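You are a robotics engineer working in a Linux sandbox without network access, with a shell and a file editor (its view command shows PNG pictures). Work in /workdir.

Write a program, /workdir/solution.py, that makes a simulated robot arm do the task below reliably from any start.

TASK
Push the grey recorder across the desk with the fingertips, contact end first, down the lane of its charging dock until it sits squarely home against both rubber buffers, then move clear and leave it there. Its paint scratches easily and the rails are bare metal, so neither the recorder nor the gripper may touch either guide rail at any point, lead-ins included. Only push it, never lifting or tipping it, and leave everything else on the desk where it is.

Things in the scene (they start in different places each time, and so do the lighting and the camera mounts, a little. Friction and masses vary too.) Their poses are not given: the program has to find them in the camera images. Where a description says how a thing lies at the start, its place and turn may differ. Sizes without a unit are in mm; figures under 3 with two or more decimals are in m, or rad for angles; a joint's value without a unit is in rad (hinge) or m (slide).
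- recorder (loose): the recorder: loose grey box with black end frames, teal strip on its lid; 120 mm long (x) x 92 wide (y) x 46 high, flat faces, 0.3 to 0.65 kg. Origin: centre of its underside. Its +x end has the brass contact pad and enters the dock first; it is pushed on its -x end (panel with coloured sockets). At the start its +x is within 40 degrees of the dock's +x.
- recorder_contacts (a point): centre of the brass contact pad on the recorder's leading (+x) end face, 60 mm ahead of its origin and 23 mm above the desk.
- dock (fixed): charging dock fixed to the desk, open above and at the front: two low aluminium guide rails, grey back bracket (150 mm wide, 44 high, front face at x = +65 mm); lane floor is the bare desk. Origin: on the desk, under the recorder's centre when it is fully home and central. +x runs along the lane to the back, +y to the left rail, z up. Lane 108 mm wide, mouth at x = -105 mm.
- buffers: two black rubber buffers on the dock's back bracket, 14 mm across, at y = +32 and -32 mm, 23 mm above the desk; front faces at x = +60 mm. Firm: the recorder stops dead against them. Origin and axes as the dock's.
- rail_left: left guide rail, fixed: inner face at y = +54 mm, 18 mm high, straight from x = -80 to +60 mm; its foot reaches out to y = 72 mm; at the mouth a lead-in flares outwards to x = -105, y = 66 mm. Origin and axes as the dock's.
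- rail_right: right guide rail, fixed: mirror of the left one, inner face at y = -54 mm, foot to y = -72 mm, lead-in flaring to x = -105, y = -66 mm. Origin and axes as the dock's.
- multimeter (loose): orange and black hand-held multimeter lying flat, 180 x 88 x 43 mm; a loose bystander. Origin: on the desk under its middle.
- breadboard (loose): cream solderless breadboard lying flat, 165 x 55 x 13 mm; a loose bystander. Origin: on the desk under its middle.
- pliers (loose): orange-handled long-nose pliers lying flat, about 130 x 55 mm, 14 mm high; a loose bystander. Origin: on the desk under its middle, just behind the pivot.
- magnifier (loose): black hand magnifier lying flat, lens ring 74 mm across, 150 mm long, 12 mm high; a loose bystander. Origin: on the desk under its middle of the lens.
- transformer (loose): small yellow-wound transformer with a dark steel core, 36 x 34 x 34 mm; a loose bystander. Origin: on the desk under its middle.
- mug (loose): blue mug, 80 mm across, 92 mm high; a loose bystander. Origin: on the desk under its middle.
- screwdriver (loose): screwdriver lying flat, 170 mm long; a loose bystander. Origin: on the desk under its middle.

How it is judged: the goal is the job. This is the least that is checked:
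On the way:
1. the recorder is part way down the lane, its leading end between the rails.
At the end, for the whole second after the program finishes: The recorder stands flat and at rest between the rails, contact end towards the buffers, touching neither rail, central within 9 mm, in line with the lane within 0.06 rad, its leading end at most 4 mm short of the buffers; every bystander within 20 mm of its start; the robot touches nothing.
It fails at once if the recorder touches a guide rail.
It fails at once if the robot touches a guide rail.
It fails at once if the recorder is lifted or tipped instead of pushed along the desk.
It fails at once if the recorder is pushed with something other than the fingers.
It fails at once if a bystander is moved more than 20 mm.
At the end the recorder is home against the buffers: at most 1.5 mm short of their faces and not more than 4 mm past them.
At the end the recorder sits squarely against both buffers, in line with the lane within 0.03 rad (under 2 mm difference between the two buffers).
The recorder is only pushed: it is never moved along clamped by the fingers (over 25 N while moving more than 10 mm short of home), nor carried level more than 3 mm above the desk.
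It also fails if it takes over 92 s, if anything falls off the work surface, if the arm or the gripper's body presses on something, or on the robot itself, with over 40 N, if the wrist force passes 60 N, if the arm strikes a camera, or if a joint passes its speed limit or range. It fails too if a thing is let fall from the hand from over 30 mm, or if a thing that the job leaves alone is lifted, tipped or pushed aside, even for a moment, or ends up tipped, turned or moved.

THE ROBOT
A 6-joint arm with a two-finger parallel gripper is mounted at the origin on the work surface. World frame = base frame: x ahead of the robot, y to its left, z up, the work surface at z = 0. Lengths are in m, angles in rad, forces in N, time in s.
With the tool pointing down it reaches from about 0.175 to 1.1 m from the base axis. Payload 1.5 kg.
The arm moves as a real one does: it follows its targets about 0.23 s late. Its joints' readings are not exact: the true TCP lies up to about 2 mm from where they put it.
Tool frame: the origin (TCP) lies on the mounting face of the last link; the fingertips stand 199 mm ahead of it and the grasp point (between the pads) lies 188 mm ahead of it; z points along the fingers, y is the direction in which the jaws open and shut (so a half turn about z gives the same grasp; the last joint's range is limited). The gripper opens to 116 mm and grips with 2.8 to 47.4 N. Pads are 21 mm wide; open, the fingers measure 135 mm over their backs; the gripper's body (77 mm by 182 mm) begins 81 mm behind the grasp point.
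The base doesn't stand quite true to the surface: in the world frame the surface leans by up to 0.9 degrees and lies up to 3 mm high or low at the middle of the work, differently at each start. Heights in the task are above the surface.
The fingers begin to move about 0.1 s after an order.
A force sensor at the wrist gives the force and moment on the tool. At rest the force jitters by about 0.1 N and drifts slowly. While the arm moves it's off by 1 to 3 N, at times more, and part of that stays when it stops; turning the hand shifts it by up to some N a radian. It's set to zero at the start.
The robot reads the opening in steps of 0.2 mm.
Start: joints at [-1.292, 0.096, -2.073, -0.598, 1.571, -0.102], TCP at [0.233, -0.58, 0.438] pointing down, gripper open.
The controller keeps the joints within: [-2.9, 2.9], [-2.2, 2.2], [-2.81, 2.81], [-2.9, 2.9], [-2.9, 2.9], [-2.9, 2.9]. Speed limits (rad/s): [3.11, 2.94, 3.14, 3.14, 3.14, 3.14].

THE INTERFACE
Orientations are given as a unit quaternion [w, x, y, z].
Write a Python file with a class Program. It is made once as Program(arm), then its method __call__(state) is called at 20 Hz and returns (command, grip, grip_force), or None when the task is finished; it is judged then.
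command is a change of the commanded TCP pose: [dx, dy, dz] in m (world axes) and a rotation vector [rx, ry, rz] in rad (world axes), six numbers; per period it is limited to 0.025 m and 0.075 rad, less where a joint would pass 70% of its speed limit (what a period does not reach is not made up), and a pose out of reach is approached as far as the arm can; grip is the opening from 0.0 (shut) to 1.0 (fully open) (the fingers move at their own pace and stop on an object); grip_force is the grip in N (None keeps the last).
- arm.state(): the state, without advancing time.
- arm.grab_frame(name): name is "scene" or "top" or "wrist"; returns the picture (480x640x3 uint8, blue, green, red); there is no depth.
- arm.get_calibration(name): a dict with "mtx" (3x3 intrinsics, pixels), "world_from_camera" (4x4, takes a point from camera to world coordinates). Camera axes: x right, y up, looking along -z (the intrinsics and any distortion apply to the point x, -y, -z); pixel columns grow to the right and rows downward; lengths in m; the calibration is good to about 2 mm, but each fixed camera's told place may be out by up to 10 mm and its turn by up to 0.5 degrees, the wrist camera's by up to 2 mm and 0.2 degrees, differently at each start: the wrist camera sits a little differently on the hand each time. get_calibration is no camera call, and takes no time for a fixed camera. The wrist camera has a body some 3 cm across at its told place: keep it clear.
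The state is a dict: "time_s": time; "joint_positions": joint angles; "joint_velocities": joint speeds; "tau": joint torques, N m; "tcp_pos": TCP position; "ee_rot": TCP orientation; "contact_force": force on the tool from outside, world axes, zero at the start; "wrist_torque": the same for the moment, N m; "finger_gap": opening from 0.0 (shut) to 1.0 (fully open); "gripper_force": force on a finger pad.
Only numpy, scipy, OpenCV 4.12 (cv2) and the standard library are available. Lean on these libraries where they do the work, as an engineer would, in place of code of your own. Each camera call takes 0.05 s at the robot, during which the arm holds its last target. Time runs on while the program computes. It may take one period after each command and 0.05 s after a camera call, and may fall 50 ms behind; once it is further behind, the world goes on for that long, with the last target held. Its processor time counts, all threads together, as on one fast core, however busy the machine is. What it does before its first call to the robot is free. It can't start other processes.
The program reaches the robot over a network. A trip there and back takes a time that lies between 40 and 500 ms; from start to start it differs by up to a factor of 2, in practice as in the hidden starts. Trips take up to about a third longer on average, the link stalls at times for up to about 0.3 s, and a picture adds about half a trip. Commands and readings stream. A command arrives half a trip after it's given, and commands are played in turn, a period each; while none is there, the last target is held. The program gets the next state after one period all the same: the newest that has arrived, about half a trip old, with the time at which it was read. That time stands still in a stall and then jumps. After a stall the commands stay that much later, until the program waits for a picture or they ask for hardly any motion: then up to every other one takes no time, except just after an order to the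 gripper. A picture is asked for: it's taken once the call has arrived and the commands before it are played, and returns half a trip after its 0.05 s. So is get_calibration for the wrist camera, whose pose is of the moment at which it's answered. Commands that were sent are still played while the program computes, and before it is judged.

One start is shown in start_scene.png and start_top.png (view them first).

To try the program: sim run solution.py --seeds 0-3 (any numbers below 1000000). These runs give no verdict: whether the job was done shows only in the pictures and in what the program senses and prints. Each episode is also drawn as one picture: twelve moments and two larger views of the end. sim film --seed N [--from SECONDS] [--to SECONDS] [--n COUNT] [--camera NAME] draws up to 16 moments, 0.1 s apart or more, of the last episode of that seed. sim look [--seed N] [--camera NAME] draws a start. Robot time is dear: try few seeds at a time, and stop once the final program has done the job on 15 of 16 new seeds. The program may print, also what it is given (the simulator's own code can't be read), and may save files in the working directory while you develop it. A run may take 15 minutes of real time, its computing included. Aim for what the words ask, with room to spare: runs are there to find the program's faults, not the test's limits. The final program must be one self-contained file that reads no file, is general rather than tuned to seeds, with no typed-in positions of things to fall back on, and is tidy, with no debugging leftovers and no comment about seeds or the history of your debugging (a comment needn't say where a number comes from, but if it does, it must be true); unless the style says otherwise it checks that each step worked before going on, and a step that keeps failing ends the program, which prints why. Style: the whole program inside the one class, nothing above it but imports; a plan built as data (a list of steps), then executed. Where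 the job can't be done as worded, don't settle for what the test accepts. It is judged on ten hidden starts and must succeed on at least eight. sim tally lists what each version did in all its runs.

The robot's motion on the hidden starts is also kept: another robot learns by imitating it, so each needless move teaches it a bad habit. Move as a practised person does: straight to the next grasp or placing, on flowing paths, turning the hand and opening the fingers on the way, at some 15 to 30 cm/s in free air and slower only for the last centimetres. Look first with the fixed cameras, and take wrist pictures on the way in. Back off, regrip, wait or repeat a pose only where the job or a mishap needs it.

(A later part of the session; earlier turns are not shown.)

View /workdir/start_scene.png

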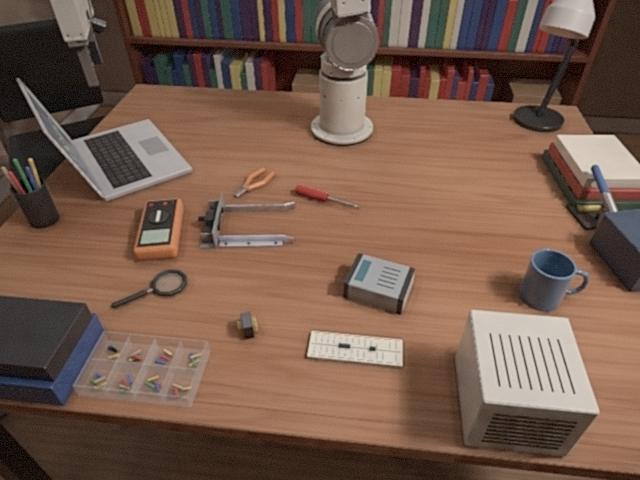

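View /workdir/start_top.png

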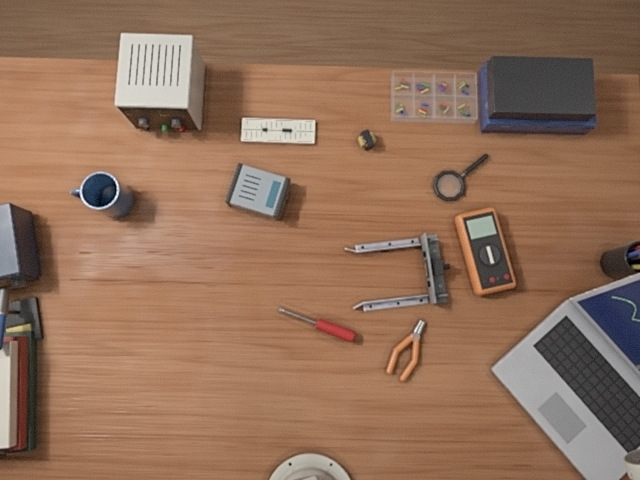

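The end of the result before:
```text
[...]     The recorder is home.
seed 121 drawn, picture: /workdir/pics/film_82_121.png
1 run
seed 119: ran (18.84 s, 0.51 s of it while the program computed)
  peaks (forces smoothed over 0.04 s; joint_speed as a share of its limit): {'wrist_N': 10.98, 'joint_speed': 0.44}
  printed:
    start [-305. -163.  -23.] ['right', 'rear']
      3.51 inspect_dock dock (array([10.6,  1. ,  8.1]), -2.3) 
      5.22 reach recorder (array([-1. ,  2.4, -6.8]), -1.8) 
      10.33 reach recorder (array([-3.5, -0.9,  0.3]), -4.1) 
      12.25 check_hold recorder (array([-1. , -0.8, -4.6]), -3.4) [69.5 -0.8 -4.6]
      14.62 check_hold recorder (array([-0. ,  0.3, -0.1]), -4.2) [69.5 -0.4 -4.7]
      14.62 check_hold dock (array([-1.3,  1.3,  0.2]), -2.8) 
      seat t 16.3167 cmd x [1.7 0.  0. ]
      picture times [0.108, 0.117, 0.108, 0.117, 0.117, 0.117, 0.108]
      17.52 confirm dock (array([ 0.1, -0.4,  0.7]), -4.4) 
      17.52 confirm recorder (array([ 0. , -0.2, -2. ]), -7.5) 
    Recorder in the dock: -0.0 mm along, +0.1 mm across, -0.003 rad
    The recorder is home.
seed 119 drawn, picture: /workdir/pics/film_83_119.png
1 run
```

```bash
cd /workdir; cat solution.py hook.py > dev2.py; cat >> dev2.py <<'E'
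    def command(s,pose):
        if s.cur=='push' and not hasattr(s,'hit') and s.held_pose()[0]>-0.12:
            s.hit=1; raise s.Mishap('forced')
        return super().command(pose)
E
sim run dev2.py --seeds 106; sim run solution.py --seeds 4
```

```text
seed 106: ran (17.77 s, 0.29 s of it while the program computed)
  peaks (forces smoothed over 0.04 s; joint_speed as a share of its limit): {'wrist_N': 10.82, 'joint_speed': 0.23}
  printed:
    start [-368.   93.  -24.] ['rear']
      3.55 inspect_dock dock (array([-2.5,  0.1,  8.7]), -2.7) 
      5.52 reach recorder (array([-0.6,  0.5,  3.3]), 0.2) 
      7.48 check_hold recorder (array([ 1.3,  0.6, -2.9]), -1.4) [71.8  0.6 -2.9]
      8.8 check_hold recorder (array([-0.1,  0.1, -0.1]), -2.5) [71.7  0.8 -3. ]
    Mishap: forced
      10.96 push recorder (array([-3. ,  0.5, -1.2]), -6.6) 
    start [-121.    0.   -0.] ['rear']
      11.62 reach recorder (array([-0. , -0.5,  0.3]), -2.6) 
      12.82 check_hold recorder (array([ 1.2,  0.3, -1.9]), -3.4) [71.7  0.3 -1.9]
      13.59 check_hold recorder (array([-0. ,  0. , -1.6]), -3.8) [71.7  0.3 -3.5]
      13.59 check_hold dock (array([-1.7,  0.9, -1.4]), -2.8) 
      seat t 15.2417 cmd x [1.5 0.  0. ]
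      picture times [0.108, 0.258, 0.117, 0.117, 0.117, 0.117, 0.108, 0.117, 0.192, 0.108, 0.117, 0.117]
      16.46 confirm dock (array([0.6, 0.5, 0.2]), -4.4) 
      16.46 confirm recorder (array([0.5, 0.8, 0.7]), -6.7) 
    Recorder in the dock: -0.0 mm along, +0.3 mm across, +0.000 rad
    The recorder is home.
seed 106 drawn, picture: /workdir/pics/film_84_106.png
1 run
seed 4: ran (1.72 s, 0.27 s of it while the program computed)
  peaks (forces smoothed over 0.04 s; joint_speed as a share of its limit): {'wrist_N': 0.02, 'joint_speed': 0.0}
  printed:
    Stopped: something stands in the lane or its mouth, and must not be moved
1 run
```

```bash
cd /workdir; sim run solution.py --seeds 500-503; sim run solution.py --seeds 504-507
```

```text
seed 500: ran (16.63 s, 0.42 s of it while the program computed)
  peaks (forces smoothed over 0.04 s; joint_speed as a share of its limit): {'wrist_N': 7.22, 'joint_speed': 0.43}
  printed:
    Recorder in the dock: -1.2 mm along, +0.3 mm across, +0.001 rad
    The recorder is home.
seed 501: ran (16.07 s, 0.45 s of it while the program computed)
  peaks (forces smoothed over 0.04 s; joint_speed as a share of its limit): {'wrist_N': 6.38, 'joint_speed': 0.44}
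  printed:
    Recorder in the dock: -0.8 mm along, +0.3 mm across, -0.001 rad
    The recorder is home.
seed 502: ran (12.86 s, 0.33 s of it while the program computed)
  peaks (forces smoothed over 0.04 s; joint_speed as a share of its limit): {'wrist_N': 11.7, 'joint_speed': 0.18}
  printed:
    Recorder in the dock: +0.2 mm along, +0.3 mm across, -0.001 rad
    The recorder is home.
seed 503: ran (14.67 s, 0.3 s of it while the program computed)
  peaks (forces smoothed over 0.04 s; joint_speed as a share of its limit): {'wrist_N': 7.32, 'joint_speed': 0.18}
  printed:
    Recorder in the dock: -0.8 mm along, +0.3 mm across, +0.002 rad
    The recorder is home.
seed 500 drawn, picture: /workdir/pics/film_89_500.png
seed 501 drawn, picture: /workdir/pics/film_89_501.png
seed 502 drawn, picture: /workdir/pics/film_89_502.png
seed 503 drawn, picture: /workdir/pics/film_89_503.png
4 run
seed 504: ran (13.05 s, 0.38 s of it while the program computed)
  peaks (forces smoothed over 0.04 s; joint_speed as a share of its limit): {'wrist_N': 11.46, 'joint_speed': 0.19}
  printed:
    Recorder in the dock: -0.6 mm along, +0.5 mm across, +0.000 rad
    The recorder is home.
seed 505: ran (17.27 s, 0.45 s of it while the program computed)
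  peaks (forces smoothed over 0.04 s; joint_speed as a share of its limit): {'wrist_N': 11.64, 'joint_speed': 0.43}
  printed:
    Recorder in the dock: -0.7 mm along, +0.2 mm across, -0.001 rad
    The recorder is home.
seed 506: ran (17.29 s, 0.4 s of it while the program computed)
  peaks (forces smoothed over 0.04 s; joint_speed as a share of its limit): {'wrist_N': 8.62, 'joint_speed': 0.45}
  printed:
    Recorder in the dock: -1.2 mm along, +0.6 mm across, -0.000 rad
    The recorder is home.
seed 507: ran (13.62 s, 0.33 s of it while the program computed)
  peaks (forces smoothed over 0.04 s; joint_speed as a share of its limit): {'wrist_N': 10.22, 'joint_speed': 0.25}
  printed:
    Recorder in the dock: -0.7 mm along, +0.1 mm across, +0.001 rad
    The recorder is home.
seed 504 drawn, picture: /workdir/pics/film_93_504.png
seed 505 drawn, picture: /workdir/pics/film_93_505.png
seed 506 drawn, picture: /workdir/pics/film_93_506.png
seed 507 drawn, picture: /workdir/pics/film_93_507.png
4 run
```

```bash
cd /workdir; sim run solution.py --seeds 508-511; sim run solution.py --seeds 512-515
```

```text
seed 508: ran (16.43 s, 0.65 s of it while the program computed)
  peaks (forces smoothed over 0.04 s; joint_speed as a share of its limit): {'wrist_N': 7.86, 'joint_speed': 0.45}
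  printed:
    Recorder in the dock: -0.4 mm along, +0.7 mm across, +0.000 rad
    The recorder is home.
seed 509: ran (16.52 s, 0.43 s of it while the program computed)
  peaks (forces smoothed over 0.04 s; joint_speed as a share of its limit): {'wrist_N': 8.34, 'joint_speed': 0.44}
  printed:
    Recorder in the dock: +0.1 mm along, +0.5 mm across, +0.001 rad
    The recorder is home.
seed 510: ran (17.62 s, 0.43 s of it while the program computed)
  peaks (forces smoothed over 0.04 s; joint_speed as a share of its limit): {'wrist_N': 7.27, 'joint_speed': 0.44}
  printed:
    Recorder in the dock: -0.4 mm along, +0.5 mm across, +0.002 rad
    The recorder is home.
seed 511: ran (18.27 s, 0.5 s of it while the program computed)
  peaks (forces smoothed over 0.04 s; joint_speed as a share of its limit): {'wrist_N': 9.71, 'joint_speed': 0.44}
  printed:
    Recorder in the dock: +0.1 mm along, +0.4 mm across, -0.003 rad
    The recorder is home.
seed 508 drawn, picture: /workdir/pics/film_97_508.png
seed 509 drawn, picture: /workdir/pics/film_97_509.png
seed 510 drawn, picture: /workdir/pics/film_97_510.png
seed 511 drawn, picture: /workdir/pics/film_97_511.png
4 run
seed 512: ran (12.67 s, 0.34 s of it while the program computed)
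  peaks (forces smoothed over 0.04 s; joint_speed as a share of its limit): {'wrist_N': 9.88, 'joint_speed': 0.21}
  printed:
    Recorder in the dock: -0.9 mm along, +0.3 mm across, +0.001 rad
    The recorder is home.
seed 513: ran (14.19 s, 0.3 s of it while the program computed)
  peaks (forces smoothed over 0.04 s; joint_speed as a share of its limit): {'wrist_N': 7.19, 'joint_speed': 0.18}
  printed:
    Recorder in the dock: -0.4 mm along, +0.7 mm across, -0.001 rad
    The recorder is home.
seed 514: ran (20.28 s, 1.03 s of it while the program computed)
  peaks (forces smoothed over 0.04 s; joint_speed as a share of its limit): {'wrist_N': 7.72, 'joint_speed': 0.42}
  printed:
    Recorder in the dock: -1.1 mm along, +0.4 mm across, +0.002 rad
    The recorder is home.
seed 515: ran (18.0 s, 0.51 s of it while the program computed)
  peaks (forces smoothed over 0.04 s; joint_speed as a share of its limit): {'wrist_N': 10.58, 'joint_speed': 0.44}
  printed:
    Recorder in the dock: -0.0 mm along, +0.4 mm across, -0.000 rad
    The recorder is home.
seed 512 drawn, picture: /workdir/pics/film_101_512.png
seed 513 drawn, picture: /workdir/pics/film_101_513.png
seed 514 drawn, picture: /workdir/pics/film_101_514.png
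seed 515 drawn, picture: /workdir/pics/film_101_515.png
4 run
```

```bash
cd /workdir; python3 - <<'E'
import subprocess,glob,cv2,numpy as np
I=[];W=[]
for s in range(500,516):
    a=cv2.imread(subprocess.run(f'sim look --seed {s} --camera top',shell=True,capture_output=True,text=True).stdout.split()[-1])
    f=cv2.imread(glob.glob(f'pics/film_*_{s}.png')[0]); b=f[-450:,600:]; a=cv2.resize(a,(600,450),interpolation=cv2.INTER_AREA)
    g=lambda x:cv2.GaussianBlur(cv2.cvtColor(x,6),(0,0),.8)
    I.append(np.dstack([g(b),g(b),g(a)])[60:410,50:550]); W.append(cv2.resize(f[-450:,:600][:300,120:500],(250,197)))
cv2.imwrite('m1.png',np.vstack([np.hstack(I[k:k+4]) for k in range(0,16,4)]+[np.hstack(W[:8]),np.hstack(W[8:])]))
E
sim tally | tail -8
```

View /workdir/m1.png

```text
version 6, dev.py: 3 runs, on seeds 0,3,13; peak wrist force 11 N, highest fall 0 mm, largest shift of a thing to be left alone 0 mm
version 7, dev.py: 4 runs, on seeds 14-15,21-22; peak wrist force 11 N, highest fall 0 mm, largest shift of a thing to be left alone 0 mm
version 8, dev2.py: 1 runs, on seeds 21; peak wrist force 8 N, highest fall 0 mm, largest shift of a thing to be left alone 0 mm
version 9, dev.py: 1 runs, on seeds 22; peak wrist force 10 N, highest fall 0 mm, largest shift of a thing to be left alone 0 mm
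version 10, dev.py: 3 runs, on seeds 119,121,139; peak wrist force 3 N, highest fall 0 mm, largest shift of a thing to be left alone 0 mm
version 11, dev.py: 3 runs, on seeds 119,121,139; peak wrist force 11 N, highest fall 0 mm, largest shift of a thing to be left alone 0 mm
version 12, dev2.py: 1 runs, on seeds 106; peak wrist force 11 N, highest fall 0 mm, largest shift of a thing to be left alone 0 mm
version 13, solution.py as it stands: 17 runs, on seeds 4,500-515; peak wrist force 12 N, highest fall 0 mm, largest shift of a thing to be left alone 0 mm
```

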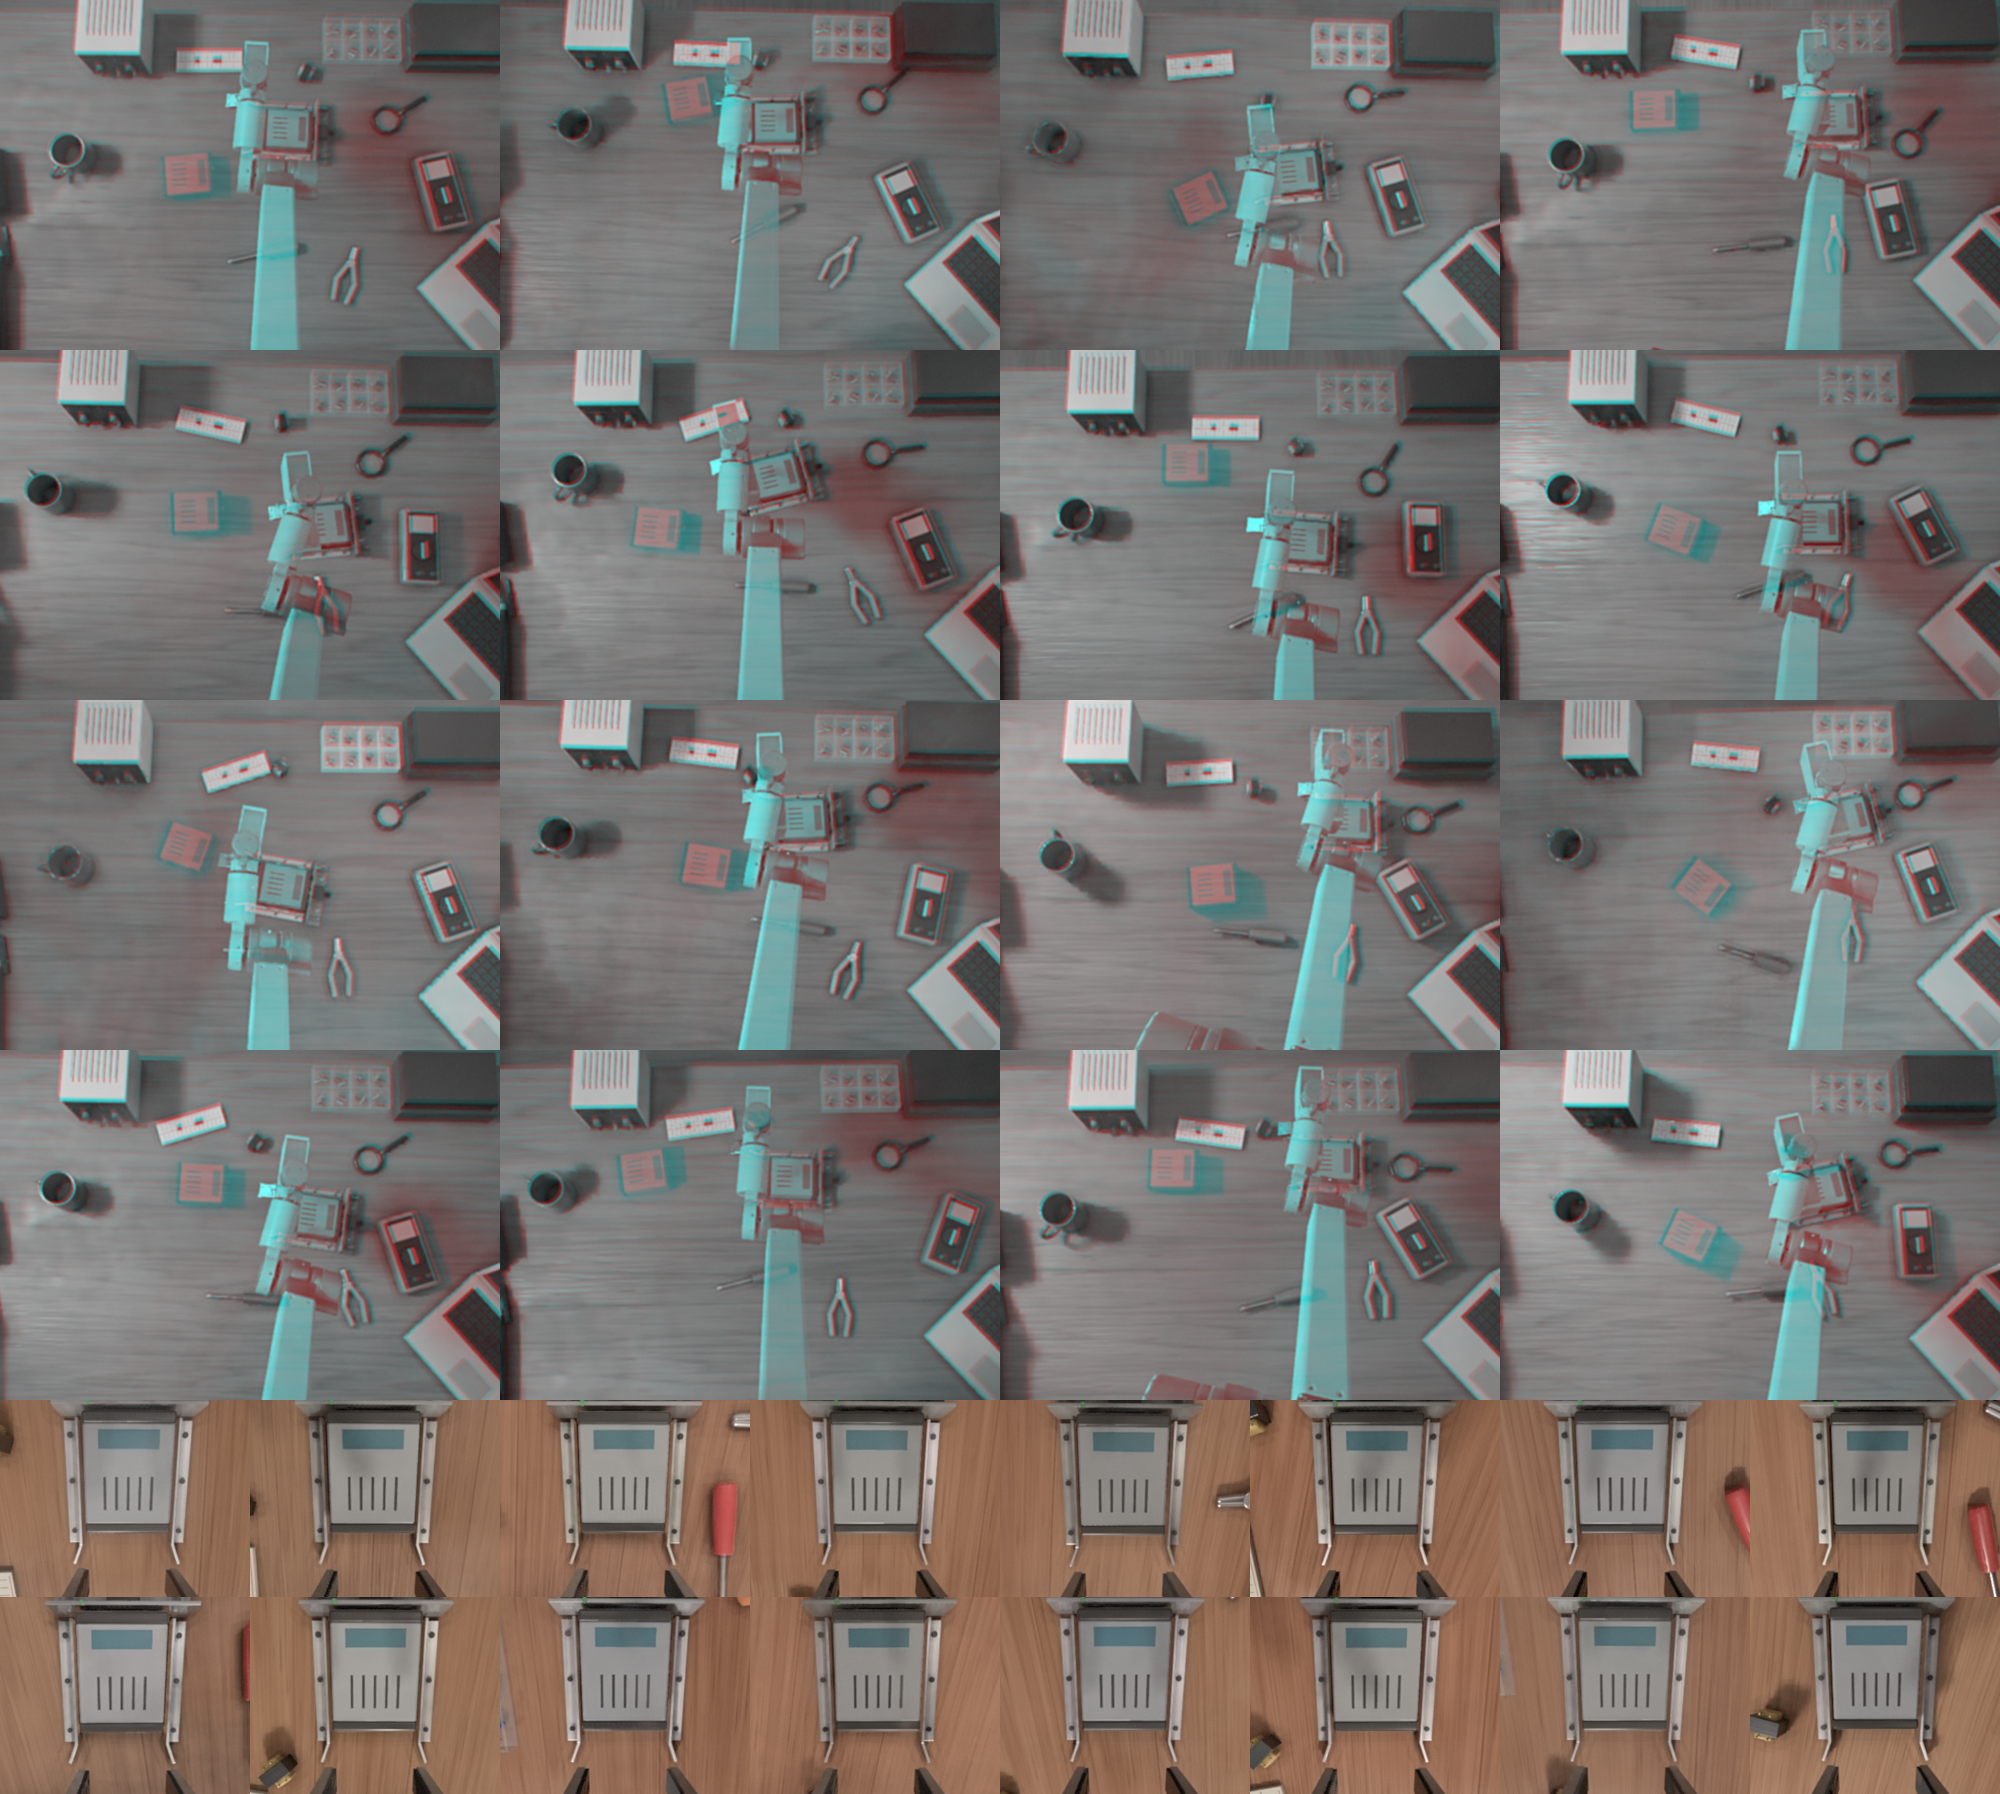

